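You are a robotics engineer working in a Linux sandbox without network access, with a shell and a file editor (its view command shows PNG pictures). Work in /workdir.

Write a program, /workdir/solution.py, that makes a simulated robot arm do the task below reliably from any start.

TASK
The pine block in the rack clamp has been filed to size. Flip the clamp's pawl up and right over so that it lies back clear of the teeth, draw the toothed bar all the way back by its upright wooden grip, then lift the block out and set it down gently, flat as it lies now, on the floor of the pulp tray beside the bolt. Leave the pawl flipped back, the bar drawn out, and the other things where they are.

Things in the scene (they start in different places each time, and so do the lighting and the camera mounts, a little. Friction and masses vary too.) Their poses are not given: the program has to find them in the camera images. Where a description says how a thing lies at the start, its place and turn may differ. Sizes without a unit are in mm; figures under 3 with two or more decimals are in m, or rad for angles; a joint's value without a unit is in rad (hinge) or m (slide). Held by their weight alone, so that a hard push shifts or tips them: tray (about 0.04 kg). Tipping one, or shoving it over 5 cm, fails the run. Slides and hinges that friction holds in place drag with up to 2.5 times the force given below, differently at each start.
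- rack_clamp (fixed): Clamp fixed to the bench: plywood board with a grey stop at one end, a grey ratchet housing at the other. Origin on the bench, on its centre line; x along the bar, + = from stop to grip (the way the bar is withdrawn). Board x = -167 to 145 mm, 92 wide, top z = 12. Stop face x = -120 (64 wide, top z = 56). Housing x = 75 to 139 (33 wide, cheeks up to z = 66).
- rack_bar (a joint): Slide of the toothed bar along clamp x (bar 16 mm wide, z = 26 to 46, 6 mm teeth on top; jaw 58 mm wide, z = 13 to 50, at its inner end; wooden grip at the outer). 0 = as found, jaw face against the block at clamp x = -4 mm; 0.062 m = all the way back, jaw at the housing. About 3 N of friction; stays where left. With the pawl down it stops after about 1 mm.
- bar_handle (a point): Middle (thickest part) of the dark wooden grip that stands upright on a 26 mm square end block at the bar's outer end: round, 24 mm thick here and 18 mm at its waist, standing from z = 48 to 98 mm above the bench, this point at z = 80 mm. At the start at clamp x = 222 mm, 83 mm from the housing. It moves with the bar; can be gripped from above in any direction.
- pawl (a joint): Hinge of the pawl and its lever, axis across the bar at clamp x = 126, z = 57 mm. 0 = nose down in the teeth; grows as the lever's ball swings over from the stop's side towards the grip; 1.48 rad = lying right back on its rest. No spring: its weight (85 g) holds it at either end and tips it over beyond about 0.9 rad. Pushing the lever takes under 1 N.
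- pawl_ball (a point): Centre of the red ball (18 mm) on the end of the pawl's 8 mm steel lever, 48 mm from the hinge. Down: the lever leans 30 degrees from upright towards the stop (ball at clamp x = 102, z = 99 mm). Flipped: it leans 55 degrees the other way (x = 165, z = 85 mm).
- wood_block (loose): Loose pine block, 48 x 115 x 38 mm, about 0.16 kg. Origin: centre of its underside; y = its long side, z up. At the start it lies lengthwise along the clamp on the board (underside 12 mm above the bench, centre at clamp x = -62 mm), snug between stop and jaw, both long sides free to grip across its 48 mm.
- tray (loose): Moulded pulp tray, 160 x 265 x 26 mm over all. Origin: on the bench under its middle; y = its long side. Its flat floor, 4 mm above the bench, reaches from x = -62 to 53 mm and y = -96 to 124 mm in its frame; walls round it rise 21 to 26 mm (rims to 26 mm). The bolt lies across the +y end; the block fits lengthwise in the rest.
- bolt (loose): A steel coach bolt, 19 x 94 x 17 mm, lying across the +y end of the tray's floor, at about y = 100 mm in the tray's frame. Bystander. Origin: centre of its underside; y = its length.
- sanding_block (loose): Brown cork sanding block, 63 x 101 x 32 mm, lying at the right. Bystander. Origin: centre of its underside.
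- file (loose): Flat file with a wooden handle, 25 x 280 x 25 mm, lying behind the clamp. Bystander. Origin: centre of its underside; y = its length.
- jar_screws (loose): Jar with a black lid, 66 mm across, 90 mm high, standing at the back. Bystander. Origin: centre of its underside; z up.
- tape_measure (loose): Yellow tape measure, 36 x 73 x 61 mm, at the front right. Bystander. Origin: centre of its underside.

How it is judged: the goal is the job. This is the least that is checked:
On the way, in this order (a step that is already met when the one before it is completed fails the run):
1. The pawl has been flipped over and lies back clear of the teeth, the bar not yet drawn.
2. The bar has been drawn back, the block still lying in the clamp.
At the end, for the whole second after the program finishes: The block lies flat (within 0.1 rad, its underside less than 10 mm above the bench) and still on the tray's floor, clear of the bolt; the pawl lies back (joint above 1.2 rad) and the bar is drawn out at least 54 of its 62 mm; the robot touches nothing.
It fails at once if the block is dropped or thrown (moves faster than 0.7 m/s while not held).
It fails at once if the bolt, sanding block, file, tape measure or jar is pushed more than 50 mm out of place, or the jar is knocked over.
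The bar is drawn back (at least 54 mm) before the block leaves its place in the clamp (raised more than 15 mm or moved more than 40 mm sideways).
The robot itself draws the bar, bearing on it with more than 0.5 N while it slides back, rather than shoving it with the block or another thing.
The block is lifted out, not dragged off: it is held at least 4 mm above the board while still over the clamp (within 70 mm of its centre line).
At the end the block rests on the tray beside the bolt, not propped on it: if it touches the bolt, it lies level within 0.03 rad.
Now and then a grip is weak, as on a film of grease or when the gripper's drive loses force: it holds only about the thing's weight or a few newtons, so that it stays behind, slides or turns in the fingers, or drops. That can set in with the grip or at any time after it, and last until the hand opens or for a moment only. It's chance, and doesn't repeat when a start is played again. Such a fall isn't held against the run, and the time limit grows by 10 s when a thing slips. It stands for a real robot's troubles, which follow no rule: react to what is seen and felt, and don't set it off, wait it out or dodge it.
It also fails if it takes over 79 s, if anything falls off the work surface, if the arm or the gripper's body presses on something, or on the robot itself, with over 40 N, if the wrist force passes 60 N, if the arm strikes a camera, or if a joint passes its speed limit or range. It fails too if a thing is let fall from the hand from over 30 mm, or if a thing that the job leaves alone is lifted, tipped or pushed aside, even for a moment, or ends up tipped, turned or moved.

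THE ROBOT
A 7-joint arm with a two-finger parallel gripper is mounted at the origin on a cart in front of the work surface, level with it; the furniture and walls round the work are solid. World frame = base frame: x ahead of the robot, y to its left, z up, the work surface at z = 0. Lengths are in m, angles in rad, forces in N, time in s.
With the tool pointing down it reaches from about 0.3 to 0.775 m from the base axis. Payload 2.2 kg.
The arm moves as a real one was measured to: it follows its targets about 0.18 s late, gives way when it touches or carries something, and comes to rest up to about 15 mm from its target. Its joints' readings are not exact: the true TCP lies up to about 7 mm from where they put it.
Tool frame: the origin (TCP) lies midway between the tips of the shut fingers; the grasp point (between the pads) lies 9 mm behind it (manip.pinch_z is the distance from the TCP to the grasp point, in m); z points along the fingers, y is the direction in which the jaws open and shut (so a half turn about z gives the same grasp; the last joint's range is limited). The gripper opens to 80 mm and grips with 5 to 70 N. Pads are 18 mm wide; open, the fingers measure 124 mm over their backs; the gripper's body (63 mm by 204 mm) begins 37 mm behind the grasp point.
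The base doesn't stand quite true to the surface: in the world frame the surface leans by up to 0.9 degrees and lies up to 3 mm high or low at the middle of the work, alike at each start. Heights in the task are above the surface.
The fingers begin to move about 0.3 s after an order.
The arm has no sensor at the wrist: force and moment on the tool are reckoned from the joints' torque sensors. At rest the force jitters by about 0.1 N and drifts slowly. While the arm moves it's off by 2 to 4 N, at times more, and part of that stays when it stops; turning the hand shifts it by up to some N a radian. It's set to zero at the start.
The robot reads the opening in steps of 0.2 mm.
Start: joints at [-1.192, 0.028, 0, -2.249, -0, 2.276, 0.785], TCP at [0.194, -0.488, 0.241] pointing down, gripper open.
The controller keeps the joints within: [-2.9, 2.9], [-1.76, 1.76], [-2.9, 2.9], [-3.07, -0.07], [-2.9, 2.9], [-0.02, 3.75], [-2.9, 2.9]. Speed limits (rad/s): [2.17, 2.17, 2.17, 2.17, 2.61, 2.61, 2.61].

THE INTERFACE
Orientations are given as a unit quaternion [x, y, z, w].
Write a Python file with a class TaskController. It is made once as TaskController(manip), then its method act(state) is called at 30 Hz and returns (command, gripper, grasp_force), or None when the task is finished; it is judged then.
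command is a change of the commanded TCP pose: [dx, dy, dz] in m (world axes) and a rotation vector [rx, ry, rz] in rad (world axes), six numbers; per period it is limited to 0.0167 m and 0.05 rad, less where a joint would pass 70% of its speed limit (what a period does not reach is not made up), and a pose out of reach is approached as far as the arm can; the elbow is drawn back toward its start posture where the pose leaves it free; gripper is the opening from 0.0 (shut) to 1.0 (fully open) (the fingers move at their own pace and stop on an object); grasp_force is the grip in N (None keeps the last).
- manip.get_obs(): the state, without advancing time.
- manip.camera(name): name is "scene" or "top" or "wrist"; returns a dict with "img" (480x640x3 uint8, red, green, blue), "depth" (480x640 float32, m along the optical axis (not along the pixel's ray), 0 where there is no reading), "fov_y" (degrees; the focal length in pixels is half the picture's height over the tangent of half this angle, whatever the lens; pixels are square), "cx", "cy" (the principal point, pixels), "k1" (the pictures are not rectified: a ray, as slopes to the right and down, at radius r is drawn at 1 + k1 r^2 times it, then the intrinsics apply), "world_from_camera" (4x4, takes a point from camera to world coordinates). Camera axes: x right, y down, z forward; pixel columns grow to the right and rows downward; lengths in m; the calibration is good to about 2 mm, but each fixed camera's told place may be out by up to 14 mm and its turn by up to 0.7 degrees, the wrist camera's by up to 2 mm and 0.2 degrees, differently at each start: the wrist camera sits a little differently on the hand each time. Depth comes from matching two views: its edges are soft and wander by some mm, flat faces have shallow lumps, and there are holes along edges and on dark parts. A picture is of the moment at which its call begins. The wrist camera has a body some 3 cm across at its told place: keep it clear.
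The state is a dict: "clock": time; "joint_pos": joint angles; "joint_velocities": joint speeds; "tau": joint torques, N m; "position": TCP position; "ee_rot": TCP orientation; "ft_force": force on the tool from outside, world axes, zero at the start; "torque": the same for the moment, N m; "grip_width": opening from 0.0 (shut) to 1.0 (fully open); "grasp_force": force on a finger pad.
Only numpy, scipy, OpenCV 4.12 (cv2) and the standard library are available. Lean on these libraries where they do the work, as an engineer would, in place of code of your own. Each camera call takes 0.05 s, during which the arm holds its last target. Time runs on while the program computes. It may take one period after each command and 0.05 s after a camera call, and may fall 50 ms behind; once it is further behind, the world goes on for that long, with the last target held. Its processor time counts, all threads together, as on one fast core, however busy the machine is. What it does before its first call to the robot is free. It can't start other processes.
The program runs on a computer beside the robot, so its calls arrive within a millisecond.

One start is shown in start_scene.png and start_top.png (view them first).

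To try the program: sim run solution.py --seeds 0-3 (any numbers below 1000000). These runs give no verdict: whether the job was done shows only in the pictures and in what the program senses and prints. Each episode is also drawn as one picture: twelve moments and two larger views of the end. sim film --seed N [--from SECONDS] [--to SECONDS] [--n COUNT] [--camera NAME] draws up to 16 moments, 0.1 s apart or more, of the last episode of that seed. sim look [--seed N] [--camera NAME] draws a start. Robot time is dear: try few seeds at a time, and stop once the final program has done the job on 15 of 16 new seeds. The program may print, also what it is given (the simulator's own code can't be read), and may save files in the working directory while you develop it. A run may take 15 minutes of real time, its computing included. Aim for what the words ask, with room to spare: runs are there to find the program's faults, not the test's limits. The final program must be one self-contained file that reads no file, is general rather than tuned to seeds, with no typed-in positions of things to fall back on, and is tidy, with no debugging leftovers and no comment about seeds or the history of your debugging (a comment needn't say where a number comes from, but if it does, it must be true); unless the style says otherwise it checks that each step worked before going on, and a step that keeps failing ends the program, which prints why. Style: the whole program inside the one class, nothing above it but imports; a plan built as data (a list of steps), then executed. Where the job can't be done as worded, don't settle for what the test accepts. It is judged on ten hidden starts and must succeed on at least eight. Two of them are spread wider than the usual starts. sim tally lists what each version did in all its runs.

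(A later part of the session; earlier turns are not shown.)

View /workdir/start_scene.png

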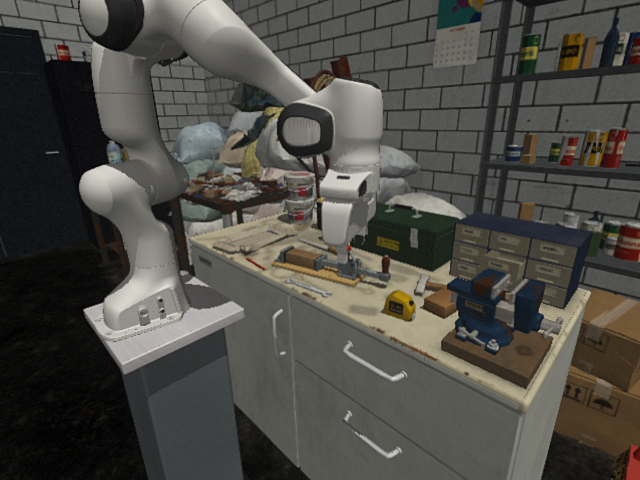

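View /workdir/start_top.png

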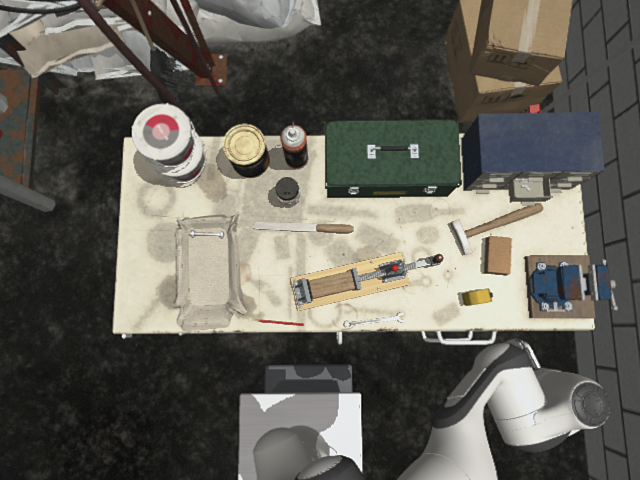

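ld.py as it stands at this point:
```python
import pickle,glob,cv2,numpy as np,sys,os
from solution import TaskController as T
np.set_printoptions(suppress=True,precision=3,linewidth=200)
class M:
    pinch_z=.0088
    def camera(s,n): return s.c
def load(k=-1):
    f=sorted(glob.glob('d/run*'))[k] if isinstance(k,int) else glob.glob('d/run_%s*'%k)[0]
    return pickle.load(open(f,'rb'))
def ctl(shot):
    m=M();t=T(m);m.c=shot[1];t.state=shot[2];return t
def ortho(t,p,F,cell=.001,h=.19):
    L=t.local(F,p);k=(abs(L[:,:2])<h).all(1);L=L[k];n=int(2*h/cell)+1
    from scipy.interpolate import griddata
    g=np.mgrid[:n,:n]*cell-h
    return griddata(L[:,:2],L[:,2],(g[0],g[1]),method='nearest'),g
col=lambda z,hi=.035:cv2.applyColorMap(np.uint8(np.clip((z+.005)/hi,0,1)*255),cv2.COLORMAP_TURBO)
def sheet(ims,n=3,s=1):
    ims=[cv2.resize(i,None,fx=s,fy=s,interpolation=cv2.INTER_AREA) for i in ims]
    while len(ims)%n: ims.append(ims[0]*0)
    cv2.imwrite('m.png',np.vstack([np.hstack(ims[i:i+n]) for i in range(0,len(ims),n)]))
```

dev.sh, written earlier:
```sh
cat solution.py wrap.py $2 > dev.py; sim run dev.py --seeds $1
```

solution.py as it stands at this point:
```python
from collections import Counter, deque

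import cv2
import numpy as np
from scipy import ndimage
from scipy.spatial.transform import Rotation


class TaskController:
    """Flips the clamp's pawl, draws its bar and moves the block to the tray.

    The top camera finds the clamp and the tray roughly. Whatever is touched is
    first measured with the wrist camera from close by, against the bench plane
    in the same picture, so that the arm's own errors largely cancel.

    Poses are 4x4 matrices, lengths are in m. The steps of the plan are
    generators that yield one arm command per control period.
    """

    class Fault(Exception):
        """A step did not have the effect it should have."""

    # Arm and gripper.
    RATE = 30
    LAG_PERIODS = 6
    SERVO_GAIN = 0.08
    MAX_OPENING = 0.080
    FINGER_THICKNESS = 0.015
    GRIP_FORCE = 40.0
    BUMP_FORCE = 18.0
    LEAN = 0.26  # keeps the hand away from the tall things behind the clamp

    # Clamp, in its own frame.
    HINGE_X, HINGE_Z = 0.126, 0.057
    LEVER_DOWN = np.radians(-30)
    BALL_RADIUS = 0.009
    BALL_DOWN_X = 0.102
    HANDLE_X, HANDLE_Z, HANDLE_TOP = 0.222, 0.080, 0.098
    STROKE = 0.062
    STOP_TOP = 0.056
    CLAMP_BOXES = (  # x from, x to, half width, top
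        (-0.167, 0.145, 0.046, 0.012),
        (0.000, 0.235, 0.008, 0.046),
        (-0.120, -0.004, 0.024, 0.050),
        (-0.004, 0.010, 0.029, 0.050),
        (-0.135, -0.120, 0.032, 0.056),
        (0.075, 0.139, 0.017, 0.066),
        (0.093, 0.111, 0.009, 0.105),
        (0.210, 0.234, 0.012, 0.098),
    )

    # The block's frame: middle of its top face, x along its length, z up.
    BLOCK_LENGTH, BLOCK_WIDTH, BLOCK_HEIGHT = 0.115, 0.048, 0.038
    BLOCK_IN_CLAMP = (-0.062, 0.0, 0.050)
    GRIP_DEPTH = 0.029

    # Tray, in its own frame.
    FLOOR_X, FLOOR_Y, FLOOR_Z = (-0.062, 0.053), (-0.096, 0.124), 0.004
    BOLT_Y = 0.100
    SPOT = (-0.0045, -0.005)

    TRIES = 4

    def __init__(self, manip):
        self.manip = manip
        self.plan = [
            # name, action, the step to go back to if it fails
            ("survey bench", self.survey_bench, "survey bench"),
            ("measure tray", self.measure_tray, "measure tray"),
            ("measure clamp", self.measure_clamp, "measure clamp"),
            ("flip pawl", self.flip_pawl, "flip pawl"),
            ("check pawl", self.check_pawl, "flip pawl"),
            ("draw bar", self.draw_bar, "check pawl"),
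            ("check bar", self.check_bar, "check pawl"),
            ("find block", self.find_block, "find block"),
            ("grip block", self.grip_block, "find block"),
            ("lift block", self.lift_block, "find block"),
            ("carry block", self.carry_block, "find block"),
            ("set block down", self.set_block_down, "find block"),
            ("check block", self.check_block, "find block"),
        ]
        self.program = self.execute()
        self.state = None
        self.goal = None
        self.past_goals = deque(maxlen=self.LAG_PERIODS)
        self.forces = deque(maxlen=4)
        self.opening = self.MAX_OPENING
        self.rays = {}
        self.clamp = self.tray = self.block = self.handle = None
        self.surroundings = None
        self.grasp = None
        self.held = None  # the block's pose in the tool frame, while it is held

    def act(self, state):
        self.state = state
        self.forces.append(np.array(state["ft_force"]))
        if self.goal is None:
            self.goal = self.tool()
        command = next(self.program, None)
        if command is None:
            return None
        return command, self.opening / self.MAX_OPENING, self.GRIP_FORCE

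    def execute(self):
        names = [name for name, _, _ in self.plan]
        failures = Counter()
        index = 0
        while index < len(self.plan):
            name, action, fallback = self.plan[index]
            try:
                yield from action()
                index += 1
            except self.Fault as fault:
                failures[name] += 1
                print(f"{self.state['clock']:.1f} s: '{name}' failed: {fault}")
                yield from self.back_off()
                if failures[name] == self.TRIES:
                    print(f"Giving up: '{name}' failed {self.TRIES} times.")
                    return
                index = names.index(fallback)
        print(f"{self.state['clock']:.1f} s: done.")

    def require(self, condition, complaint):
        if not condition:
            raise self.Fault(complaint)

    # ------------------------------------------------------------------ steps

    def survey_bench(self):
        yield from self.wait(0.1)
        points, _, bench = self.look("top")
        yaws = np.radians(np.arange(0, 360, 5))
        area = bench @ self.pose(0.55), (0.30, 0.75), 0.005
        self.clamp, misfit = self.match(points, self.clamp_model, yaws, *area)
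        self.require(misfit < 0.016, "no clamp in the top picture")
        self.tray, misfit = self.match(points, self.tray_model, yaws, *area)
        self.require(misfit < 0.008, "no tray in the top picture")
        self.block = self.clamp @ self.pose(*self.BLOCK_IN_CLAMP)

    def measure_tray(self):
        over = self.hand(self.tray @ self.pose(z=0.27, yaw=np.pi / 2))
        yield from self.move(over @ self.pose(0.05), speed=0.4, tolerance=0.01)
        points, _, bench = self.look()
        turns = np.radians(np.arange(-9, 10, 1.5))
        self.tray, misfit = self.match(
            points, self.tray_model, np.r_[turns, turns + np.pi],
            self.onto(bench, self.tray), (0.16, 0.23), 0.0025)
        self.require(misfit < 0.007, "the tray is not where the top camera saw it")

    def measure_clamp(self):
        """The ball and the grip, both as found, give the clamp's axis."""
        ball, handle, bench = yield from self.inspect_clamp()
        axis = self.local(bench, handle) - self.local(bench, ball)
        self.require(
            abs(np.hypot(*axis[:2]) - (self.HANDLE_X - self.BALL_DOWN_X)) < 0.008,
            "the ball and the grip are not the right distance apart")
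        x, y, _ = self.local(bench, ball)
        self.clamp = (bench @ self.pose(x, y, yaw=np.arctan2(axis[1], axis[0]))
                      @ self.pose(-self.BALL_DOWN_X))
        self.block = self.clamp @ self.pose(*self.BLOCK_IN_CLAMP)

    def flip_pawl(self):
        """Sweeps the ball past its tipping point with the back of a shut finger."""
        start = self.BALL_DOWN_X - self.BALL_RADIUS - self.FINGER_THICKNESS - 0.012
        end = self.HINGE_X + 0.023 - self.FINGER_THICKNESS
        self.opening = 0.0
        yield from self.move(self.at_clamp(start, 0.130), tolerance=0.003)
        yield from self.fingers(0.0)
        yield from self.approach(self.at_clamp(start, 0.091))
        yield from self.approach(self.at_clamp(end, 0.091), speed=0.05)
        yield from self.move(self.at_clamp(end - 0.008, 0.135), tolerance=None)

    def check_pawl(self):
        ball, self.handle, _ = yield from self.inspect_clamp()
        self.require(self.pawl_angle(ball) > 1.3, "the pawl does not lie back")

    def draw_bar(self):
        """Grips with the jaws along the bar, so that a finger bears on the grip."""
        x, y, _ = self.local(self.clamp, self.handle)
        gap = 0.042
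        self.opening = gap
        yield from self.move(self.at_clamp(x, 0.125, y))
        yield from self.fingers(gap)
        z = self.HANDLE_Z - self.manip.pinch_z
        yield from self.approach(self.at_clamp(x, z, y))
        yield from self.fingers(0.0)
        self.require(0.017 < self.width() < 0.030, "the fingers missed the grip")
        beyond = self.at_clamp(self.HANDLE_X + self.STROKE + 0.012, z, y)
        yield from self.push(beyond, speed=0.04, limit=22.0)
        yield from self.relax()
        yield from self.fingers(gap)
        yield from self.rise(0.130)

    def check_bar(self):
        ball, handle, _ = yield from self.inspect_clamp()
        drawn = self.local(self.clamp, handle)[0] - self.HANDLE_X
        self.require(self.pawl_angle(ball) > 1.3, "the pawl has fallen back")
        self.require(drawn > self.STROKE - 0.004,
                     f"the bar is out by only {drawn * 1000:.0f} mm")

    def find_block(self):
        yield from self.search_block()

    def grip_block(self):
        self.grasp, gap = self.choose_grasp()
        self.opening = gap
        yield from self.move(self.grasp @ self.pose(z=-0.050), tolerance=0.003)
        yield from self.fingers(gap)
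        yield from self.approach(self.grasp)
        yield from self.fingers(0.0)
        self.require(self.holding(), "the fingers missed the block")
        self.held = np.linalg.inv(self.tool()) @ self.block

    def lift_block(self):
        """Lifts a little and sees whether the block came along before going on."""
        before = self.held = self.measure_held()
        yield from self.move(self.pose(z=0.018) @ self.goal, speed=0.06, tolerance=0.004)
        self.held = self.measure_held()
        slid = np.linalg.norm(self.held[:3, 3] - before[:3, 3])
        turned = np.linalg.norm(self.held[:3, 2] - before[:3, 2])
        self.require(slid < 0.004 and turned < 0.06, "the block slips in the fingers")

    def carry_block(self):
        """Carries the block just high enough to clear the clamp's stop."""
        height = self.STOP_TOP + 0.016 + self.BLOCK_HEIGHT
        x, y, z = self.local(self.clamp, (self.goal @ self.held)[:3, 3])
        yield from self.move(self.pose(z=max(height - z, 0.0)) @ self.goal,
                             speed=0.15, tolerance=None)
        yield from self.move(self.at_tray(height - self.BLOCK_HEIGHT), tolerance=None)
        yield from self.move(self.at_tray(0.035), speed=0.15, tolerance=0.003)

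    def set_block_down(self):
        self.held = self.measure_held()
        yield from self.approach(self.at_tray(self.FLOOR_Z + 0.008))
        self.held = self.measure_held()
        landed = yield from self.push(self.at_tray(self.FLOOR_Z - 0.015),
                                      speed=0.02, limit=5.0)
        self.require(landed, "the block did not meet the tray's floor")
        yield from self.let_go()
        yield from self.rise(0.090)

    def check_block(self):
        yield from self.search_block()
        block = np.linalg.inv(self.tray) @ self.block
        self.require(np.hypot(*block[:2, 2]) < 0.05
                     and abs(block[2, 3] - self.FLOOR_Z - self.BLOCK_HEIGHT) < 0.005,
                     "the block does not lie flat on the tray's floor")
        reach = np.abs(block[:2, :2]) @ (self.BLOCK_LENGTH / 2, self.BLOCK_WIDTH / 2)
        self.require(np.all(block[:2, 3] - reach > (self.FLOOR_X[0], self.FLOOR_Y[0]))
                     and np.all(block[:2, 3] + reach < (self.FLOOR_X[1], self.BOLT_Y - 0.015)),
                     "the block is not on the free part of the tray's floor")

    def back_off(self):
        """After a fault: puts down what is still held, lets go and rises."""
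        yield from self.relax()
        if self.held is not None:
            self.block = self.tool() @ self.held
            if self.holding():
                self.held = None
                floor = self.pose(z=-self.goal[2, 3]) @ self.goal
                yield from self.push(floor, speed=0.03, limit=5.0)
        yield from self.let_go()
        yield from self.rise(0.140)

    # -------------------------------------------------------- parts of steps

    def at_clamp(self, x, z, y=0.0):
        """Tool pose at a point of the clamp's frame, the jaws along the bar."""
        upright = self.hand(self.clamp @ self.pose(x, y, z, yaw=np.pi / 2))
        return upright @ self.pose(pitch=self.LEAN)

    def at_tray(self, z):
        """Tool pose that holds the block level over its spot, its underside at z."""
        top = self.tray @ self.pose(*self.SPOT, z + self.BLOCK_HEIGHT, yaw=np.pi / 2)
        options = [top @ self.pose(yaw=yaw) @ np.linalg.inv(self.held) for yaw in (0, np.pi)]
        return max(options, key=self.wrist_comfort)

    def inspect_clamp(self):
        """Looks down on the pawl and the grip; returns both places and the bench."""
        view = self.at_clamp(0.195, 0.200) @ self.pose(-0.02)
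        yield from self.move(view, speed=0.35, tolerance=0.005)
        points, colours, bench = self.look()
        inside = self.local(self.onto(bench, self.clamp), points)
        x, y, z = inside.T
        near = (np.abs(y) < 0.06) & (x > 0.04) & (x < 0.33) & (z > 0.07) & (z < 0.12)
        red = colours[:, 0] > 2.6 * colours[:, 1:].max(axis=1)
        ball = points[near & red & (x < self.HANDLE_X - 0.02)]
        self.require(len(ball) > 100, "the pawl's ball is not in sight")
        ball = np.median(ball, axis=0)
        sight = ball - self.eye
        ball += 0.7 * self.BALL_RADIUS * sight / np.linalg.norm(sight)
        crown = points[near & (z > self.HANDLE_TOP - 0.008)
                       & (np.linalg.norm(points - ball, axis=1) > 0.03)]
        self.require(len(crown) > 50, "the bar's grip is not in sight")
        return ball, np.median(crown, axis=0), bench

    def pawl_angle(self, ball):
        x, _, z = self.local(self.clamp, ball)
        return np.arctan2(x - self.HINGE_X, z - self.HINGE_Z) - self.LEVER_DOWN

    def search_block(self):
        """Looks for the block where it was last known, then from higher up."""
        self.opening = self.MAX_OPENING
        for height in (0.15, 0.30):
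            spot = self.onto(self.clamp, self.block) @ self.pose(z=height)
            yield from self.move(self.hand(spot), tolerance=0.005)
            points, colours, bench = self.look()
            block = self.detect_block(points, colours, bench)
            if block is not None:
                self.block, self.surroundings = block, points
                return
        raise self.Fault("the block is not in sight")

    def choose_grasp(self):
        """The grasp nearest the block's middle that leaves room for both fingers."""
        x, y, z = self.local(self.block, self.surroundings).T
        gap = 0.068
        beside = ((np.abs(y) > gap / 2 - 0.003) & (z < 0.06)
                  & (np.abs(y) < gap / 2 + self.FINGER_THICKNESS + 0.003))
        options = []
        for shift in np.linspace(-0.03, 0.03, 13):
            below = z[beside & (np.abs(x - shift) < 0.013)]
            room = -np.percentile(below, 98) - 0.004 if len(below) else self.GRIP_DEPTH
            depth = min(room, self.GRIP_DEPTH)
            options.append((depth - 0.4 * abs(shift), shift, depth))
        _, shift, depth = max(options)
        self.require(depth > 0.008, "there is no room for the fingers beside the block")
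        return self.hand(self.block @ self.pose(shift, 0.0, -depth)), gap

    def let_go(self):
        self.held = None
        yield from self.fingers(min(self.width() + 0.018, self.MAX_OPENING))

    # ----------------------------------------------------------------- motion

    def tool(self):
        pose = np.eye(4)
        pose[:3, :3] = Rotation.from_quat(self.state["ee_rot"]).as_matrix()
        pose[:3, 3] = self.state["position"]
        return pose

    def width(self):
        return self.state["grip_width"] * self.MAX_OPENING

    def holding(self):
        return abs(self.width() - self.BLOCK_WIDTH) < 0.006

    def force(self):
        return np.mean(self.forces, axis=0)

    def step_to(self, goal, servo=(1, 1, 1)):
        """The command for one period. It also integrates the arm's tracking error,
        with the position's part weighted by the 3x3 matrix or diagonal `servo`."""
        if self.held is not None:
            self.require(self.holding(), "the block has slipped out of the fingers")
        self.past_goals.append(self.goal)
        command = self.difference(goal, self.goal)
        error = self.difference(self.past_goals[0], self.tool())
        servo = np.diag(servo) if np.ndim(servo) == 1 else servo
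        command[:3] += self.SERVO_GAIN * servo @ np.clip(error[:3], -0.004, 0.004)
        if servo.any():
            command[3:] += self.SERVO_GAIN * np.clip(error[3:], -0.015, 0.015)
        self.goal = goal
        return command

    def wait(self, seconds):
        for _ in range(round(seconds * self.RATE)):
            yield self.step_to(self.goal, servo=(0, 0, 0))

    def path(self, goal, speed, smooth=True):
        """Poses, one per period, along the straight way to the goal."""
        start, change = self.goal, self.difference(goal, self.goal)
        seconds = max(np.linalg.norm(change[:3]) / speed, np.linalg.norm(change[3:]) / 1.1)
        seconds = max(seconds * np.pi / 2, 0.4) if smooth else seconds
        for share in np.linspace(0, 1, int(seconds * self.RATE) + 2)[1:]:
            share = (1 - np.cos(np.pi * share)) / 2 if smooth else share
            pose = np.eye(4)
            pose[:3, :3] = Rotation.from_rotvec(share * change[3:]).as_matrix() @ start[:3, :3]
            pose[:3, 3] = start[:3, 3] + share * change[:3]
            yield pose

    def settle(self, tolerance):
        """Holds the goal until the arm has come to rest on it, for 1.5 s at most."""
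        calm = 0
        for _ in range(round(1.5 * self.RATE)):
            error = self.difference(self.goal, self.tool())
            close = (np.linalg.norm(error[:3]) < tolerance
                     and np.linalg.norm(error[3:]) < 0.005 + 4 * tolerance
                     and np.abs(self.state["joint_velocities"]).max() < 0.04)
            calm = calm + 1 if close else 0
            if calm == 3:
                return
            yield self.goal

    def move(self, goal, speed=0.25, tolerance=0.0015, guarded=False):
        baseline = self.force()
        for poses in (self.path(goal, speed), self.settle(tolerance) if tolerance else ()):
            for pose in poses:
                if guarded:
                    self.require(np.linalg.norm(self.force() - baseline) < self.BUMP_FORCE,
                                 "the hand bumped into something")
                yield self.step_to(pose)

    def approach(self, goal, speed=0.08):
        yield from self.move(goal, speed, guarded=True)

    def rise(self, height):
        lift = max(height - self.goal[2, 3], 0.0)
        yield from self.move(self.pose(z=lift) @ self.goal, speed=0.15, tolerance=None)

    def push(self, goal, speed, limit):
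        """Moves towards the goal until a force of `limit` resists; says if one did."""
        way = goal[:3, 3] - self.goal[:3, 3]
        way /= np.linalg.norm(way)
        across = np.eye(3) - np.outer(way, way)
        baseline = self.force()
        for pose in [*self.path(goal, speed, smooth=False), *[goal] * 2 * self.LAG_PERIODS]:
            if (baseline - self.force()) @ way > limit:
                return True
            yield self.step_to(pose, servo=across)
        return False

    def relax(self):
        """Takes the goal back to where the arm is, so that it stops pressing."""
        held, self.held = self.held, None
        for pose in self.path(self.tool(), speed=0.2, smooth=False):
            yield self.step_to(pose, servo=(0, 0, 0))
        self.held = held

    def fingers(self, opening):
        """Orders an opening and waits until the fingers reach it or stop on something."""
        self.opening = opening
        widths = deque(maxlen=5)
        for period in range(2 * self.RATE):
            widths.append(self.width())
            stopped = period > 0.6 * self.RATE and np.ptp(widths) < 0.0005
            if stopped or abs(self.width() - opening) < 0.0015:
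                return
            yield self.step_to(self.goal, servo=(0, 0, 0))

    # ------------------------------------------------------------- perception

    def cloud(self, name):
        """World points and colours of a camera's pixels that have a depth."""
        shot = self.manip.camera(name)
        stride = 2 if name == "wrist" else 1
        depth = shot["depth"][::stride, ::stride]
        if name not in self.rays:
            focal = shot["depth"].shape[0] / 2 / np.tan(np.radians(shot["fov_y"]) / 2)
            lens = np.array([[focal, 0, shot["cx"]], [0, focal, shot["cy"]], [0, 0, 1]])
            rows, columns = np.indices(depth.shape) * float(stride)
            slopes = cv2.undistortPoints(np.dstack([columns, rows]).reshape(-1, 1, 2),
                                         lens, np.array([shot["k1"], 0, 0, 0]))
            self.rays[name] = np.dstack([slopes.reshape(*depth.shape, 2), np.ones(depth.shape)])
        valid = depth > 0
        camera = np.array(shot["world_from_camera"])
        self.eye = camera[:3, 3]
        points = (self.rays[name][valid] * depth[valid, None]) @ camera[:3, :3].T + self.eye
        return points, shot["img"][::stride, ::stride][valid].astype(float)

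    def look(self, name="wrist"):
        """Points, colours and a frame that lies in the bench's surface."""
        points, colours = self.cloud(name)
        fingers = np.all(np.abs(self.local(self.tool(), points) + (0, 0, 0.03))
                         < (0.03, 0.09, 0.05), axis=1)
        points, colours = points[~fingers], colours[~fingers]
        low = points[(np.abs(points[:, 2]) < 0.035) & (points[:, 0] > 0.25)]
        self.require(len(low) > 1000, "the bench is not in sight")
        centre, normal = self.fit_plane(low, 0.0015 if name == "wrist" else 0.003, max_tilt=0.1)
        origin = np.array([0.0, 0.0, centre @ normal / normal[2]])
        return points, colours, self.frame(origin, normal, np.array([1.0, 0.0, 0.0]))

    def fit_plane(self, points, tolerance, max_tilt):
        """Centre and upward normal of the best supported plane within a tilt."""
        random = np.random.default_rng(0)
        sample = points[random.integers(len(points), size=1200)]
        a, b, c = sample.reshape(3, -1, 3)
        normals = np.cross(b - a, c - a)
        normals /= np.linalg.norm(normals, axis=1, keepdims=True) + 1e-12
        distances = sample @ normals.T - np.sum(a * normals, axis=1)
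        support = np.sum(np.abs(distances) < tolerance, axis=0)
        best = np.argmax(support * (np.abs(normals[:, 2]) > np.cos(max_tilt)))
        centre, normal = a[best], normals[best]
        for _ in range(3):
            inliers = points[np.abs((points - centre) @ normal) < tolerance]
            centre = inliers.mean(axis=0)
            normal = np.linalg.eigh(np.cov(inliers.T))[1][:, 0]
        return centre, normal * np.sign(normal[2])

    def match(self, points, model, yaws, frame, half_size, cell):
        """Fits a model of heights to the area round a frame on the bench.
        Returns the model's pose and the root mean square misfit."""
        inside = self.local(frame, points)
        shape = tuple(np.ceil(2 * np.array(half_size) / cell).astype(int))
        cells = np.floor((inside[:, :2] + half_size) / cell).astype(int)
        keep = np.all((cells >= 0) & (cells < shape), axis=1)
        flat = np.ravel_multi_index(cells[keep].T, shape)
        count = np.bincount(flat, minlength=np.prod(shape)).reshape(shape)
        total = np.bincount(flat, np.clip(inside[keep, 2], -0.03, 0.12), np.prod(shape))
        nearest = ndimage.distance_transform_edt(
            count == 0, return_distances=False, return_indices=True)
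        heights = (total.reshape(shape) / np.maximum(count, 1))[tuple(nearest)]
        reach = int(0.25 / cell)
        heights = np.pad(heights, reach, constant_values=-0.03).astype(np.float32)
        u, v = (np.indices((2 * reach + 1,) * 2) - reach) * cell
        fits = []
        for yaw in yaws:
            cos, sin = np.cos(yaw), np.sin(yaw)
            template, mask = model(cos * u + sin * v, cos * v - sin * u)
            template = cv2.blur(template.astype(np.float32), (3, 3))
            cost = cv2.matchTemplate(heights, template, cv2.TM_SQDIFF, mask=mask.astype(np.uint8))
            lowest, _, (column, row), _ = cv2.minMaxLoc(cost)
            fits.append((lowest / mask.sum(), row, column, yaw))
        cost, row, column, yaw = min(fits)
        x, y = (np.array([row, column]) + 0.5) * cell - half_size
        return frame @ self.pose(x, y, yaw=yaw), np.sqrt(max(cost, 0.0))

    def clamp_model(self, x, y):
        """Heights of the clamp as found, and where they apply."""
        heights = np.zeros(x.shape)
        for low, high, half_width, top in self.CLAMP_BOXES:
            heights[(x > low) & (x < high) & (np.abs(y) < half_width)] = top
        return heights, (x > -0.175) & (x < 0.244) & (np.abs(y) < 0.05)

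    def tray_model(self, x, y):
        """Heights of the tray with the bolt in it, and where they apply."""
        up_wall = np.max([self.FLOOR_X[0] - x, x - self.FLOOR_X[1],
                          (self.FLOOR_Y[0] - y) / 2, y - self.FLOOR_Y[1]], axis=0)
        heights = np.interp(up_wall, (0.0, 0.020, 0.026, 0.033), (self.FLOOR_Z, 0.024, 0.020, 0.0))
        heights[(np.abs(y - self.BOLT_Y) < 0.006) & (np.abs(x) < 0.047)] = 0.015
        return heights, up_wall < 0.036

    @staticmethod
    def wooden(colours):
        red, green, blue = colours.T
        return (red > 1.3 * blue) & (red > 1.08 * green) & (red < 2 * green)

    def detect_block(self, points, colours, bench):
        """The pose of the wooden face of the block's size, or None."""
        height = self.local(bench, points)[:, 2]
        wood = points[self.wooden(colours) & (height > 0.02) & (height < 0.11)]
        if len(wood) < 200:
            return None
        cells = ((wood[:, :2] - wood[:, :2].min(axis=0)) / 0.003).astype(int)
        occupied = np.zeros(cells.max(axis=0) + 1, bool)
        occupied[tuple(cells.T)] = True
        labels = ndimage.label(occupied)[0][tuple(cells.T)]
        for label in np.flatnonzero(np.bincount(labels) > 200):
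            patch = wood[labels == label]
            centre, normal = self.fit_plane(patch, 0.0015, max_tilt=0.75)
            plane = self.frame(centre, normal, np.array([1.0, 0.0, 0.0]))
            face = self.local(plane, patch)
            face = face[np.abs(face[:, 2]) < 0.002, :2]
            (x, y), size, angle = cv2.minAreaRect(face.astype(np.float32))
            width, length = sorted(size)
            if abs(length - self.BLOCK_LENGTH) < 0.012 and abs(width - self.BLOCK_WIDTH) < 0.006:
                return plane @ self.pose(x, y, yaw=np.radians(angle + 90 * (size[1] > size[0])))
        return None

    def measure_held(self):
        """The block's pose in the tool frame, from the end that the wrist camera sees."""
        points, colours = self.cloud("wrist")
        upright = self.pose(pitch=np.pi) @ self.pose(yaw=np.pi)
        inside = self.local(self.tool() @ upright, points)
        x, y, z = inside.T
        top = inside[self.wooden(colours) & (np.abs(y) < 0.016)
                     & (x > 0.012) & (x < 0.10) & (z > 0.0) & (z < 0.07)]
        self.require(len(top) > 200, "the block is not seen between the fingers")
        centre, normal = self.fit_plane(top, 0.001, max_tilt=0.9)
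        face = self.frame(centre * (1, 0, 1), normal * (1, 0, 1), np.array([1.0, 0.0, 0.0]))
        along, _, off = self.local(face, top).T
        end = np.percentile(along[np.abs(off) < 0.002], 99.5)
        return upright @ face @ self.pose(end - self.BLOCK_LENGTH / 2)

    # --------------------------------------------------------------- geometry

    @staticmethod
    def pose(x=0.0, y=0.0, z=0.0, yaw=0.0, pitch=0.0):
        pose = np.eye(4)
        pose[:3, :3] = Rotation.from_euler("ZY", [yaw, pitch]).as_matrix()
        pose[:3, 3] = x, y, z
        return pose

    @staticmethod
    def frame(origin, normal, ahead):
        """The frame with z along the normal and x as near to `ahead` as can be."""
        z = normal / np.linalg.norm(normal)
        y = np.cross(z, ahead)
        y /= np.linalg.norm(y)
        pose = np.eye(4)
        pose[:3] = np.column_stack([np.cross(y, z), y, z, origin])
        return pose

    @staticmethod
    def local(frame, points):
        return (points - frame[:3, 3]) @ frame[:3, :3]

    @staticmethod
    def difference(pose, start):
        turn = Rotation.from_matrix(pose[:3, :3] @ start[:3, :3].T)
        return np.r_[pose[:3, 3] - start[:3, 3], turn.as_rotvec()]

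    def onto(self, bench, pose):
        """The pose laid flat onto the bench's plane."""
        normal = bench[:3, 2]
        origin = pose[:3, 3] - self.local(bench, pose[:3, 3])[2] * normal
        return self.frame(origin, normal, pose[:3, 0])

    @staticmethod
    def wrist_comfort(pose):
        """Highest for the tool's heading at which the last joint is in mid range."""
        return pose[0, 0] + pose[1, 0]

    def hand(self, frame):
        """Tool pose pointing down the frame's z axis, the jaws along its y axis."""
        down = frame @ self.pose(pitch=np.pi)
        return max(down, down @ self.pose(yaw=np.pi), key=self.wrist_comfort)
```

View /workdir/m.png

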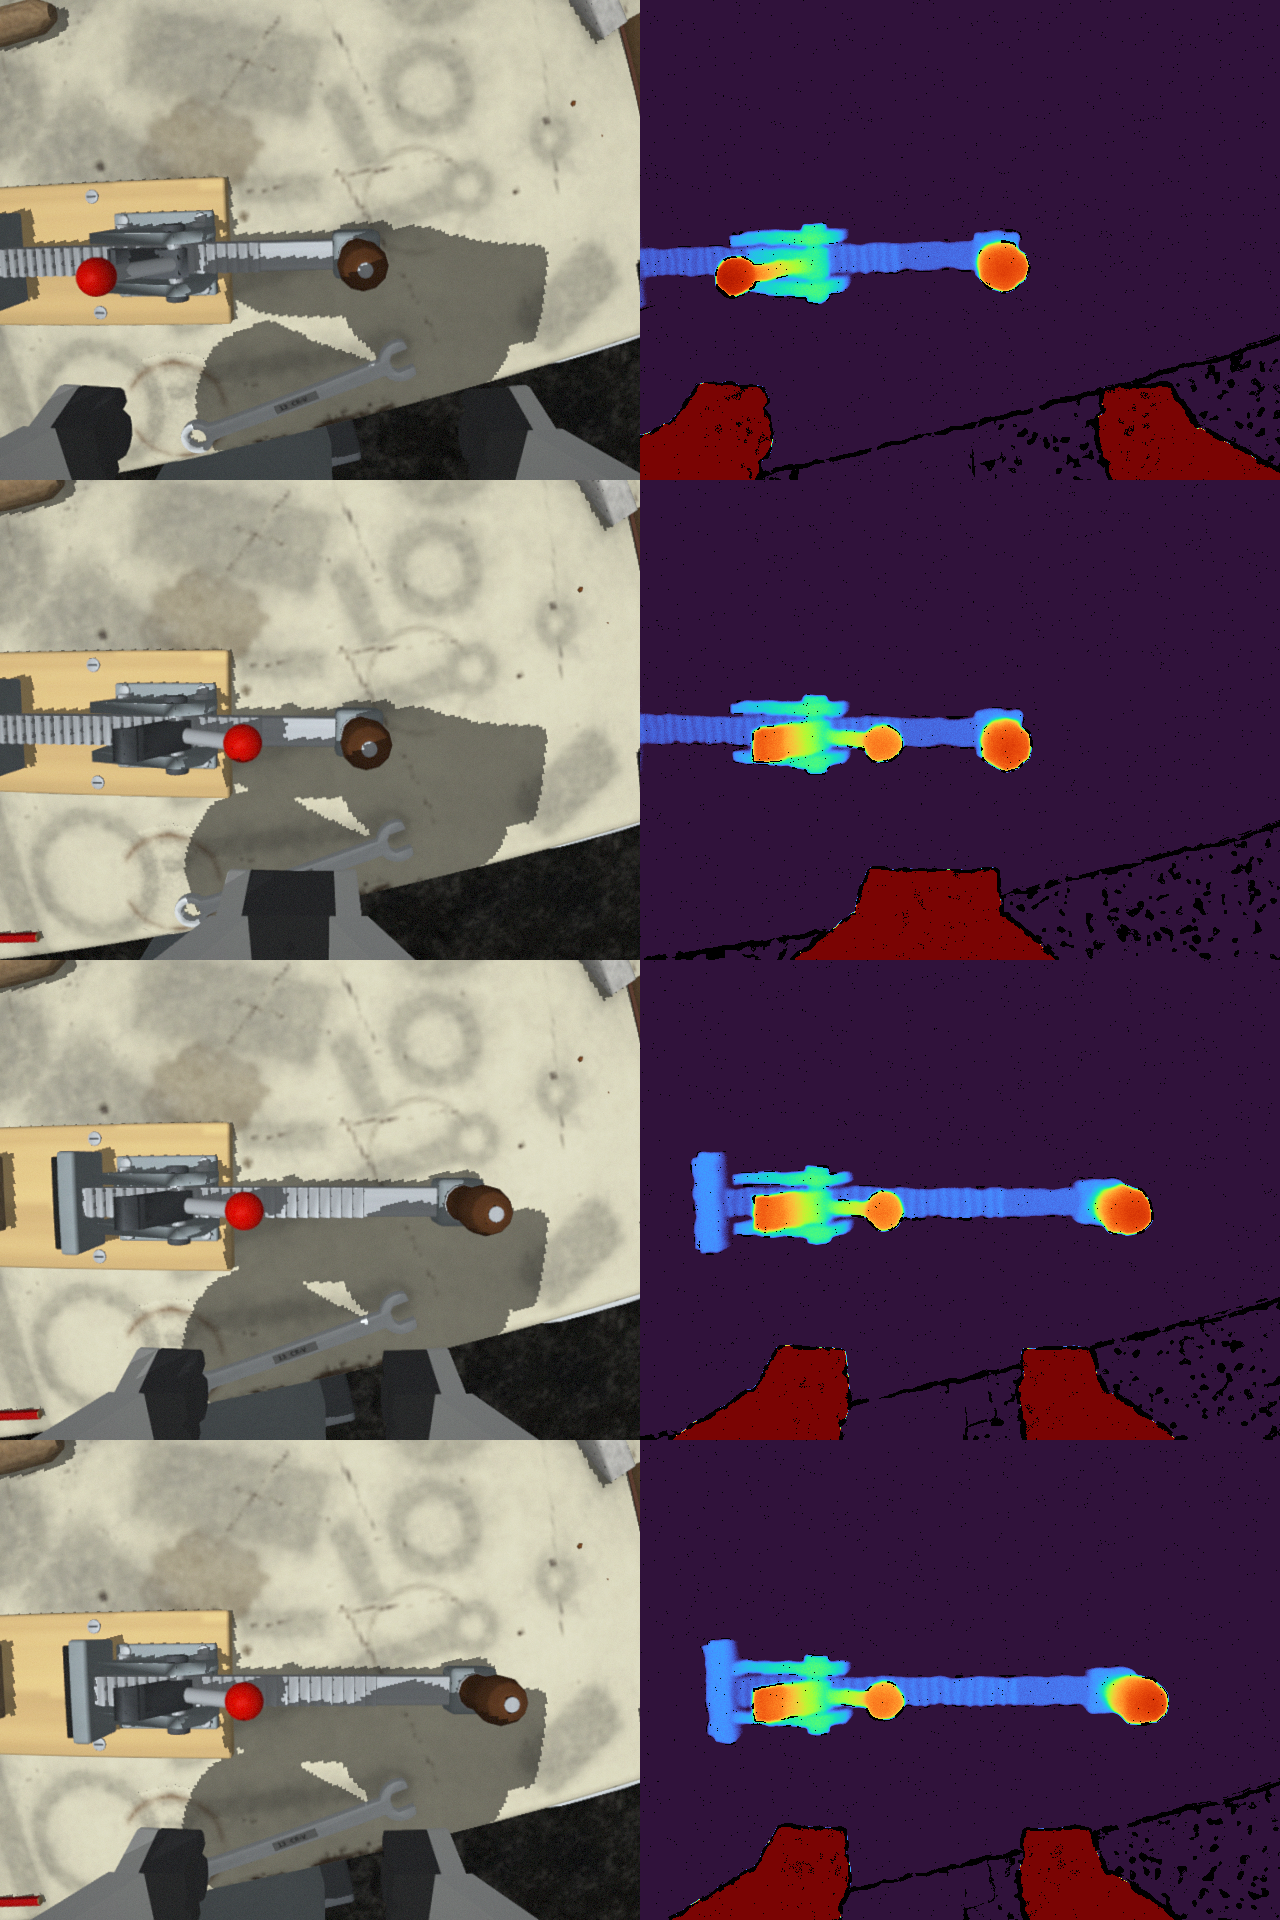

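```bash
cd /workdir; python3 - <<'E'
s=open('solution.py').read()
def rep(a,b):
    global s
    assert s.count(a)==1,(s.count(a),a); s=s.replace(a,b)
def between(a,b,new):
    global s
    i=s.index(a);j=s.index(b,i); s=s[:i]+new+s[j:]
between('    def flip_pawl','    def check_pawl','''    def flip_pawl(self):
        """Sweeps the ball past its tipping point with the back of a shut finger.
        The finger rises with the ball, or friction would wedge the lever."""
        def back_at(x, z):
            return self.at_clamp(x - self.FINGER_THICKNESS, z)

        start = self.BALL_DOWN_X - self.BALL_RADIUS - 0.011
        self.opening = 0.0
        yield from self.move(back_at(start, 0.130), tolerance=0.004)
        yield from self.fingers(0.0)
        yield from self.approach(back_at(start, 0.080))
        yield from self.approach(back_at(self.HINGE_X - 0.012, 0.096), 0.05, tolerance=None)
        yield from self.approach(back_at(self.HINGE_X + 0.023, 0.095), 0.05, tolerance=0.005)
        yield from self.rise(0.135)

''')
rep("""self.STROKE + 0.012, z, y)
        yield from self.push(beyond, speed=0.04, limit=22.0)""","""self.STROKE + 0.050, z, y)
        yield from self.push(beyond, speed=0.04, limit=15.0)""")
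rep("self.at_clamp(x, 0.125, y))","self.at_clamp(x, 0.120, y), tolerance=0.003)")
rep("""        crown = points[near & (z > self.HANDLE_TOP - 0.008)
                       & (np.linalg.norm(points - ball, axis=1) > 0.03)]""","""        crown = points[near & (z > self.HANDLE_TOP - 0.008) & (x > self.HANDLE_X - 0.035)
                       & (np.linalg.norm(points - ball, axis=1) > 0.02)]""")
between('    def step_to','    def path','''    def step_to(self, goal, servo=True):
        """The command for one period. With `servo`, while the goal moves slowly,
        it also integrates away the arm's tracking error."""
        if self.held is not None:
            self.require(self.holding(), "the block has slipped out of the fingers")
        self.past_goals.append(self.goal)
        command = self.difference(goal, self.goal)
        recent = self.difference(goal, self.past_goals[0])
        if servo and np.linalg.norm(recent[:3]) < 0.02 and np.linalg.norm(recent[3:]) < 0.05:
            error = self.difference(self.past_goals[0], self.tool())
            cap = np.repeat([0.006, 0.015], 3)
            command += self.SERVO_GAIN * np.clip(error, -cap, cap)
        self.goal = goal
        return command

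''')
rep("        yield from self.wait(0.1)\n","        yield self.step_to(self.goal)\n")
s=s.replace("servo=(0, 0, 0)","servo=False")
rep("        across = np.eye(3) - np.outer(way, way)\n","")
rep("servo=across","servo=False")
rep("tolerance=0.0015, guarded","tolerance=0.004, guarded")
rep("""speed=0.08):
        yield from self.move(goal, speed, guarded=True)""","""speed=0.08, tolerance=0.0025):
        yield from self.move(goal, speed, tolerance, guarded=True)""")
rep("self.FLOOR_Z - 0.015","self.FLOOR_Z - 0.025")
between('    def choose_grasp','    def let_go','''    def choose_grasp(self):
        """The deepest, most central and widest grasp with room for both fingers."""
        x, y, z = self.local(self.block, self.surroundings).T
        options = []
        for gap in (self.MAX_OPENING, 0.070, 0.062):
            outward = np.abs(y) - gap / 2
            beside = (outward > -0.003) & (outward < self.FINGER_THICKNESS + 0.004) & (z < 0.06)
            for shift in np.linspace(-0.03, 0.03, 13):
                below = z[beside & (np.abs(x - shift) < 0.013)]
                room = -np.percentile(below, 98) - 0.004 if len(below) else self.GRIP_DEPTH
                depth = min(room, self.GRIP_DEPTH)
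                options.append((depth - 0.4 * abs(shift) + 0.3 * gap, shift, depth, gap))
        _, shift, depth, gap = max(options)
        self.require(depth > 0.008, "there is no room for the fingers beside the block")
        return self.hand(self.block @ self.pose(shift, 0.0, -depth)), gap

''')
open('solution.py','w').write(s)
E
cat > tr.py <<'E'
from ld import *
log,shots=load(sys.argv[1] if sys.argv[1]!='-' else -1);t=T(M())
for n,st,g,o in log[::int(sys.argv[2])]:
    if any(k in n for k in sys.argv[3:]):
        t.state=st;print(n,round(st['clock'],1),(g[:3,3]*1e3).round(0),(t.difference(t.tool(),g)*1e3).round(0),st['ft_force'].round(1),round(st['grip_width']*80,1),round(st['grasp_force']))
E
bash dev.sh 1
```

```text
seed 1: ran (74.44 s, 0.99 s of it while the program computed)
  peaks (forces smoothed over 0.04 s; joint_speed as a share of its limit): {'wrist_N': 18.39, 'joint_speed': 0.56}
  printed:
    53.3 s: 'check block' failed: the block is not in sight
    58.1 s: 'find block' failed: the block is not in sight
    62.9 s: 'find block' failed: the block is not in sight
    67.7 s: 'find block' failed: the block is not in sight
    72.6 s: 'find block' failed: the block is not in sight
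    Giving up: 'find block' failed 4 times.
    [0.0 survey bench] match [487.5 -92.5  -1.3] yaw -80.0 n [0.    0.003] misfit 9.5
     match [502.5 277.5  -2.6] yaw -90.0 n [0.    0.003] misfit 4.9
     [0.0 measure tray] match [521.1 261.3   1.7] yaw -90.0 n [-0.027  0.02 ] misfit 5.8
     [5.7 measure clamp] ball [122.9   4.5 106.8] a=0.46 handle [241.2  11.1 107.3]
     [10.0 flip pawl] [16.6 check pawl] ball [165.   -0.7  84.5] a=1.48 handle [221.   -0.   95.7]
     [17.5 draw bar] [24.3 check bar] ball [165.1  -0.5  84.2] a=1.49 handle [280.8  -0.4  95.7]
     [26.1 find block] block None
     block [-59.4   4.6  54.1] yaw 179.7 n [-0.003 -0.01 ]
     [32.1 grip block] [37.4 lift block] held [  6.6   0.  -28.7] -0.013 F40
     held [  5.4   0.  -28.7] -0.012 F40
     [39.1 carry block] [43.5 set block down] held [  5.3   0.  -28.6] -0.013 F40
     held [  5.3   0.  -28.6] -0.013 F40
     [47.9 check block] block None
     block None
     [53.8 find block] block None
     block None
     [58.6 find block] block None
     block None
     [63.4 find block] block None
     block None
     [68.2 find block] block None
     block None
    
    d/run_003_1280.pkl
seed 1 drawn, picture: /workdir/pics/film_4_1.png
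1 run
```

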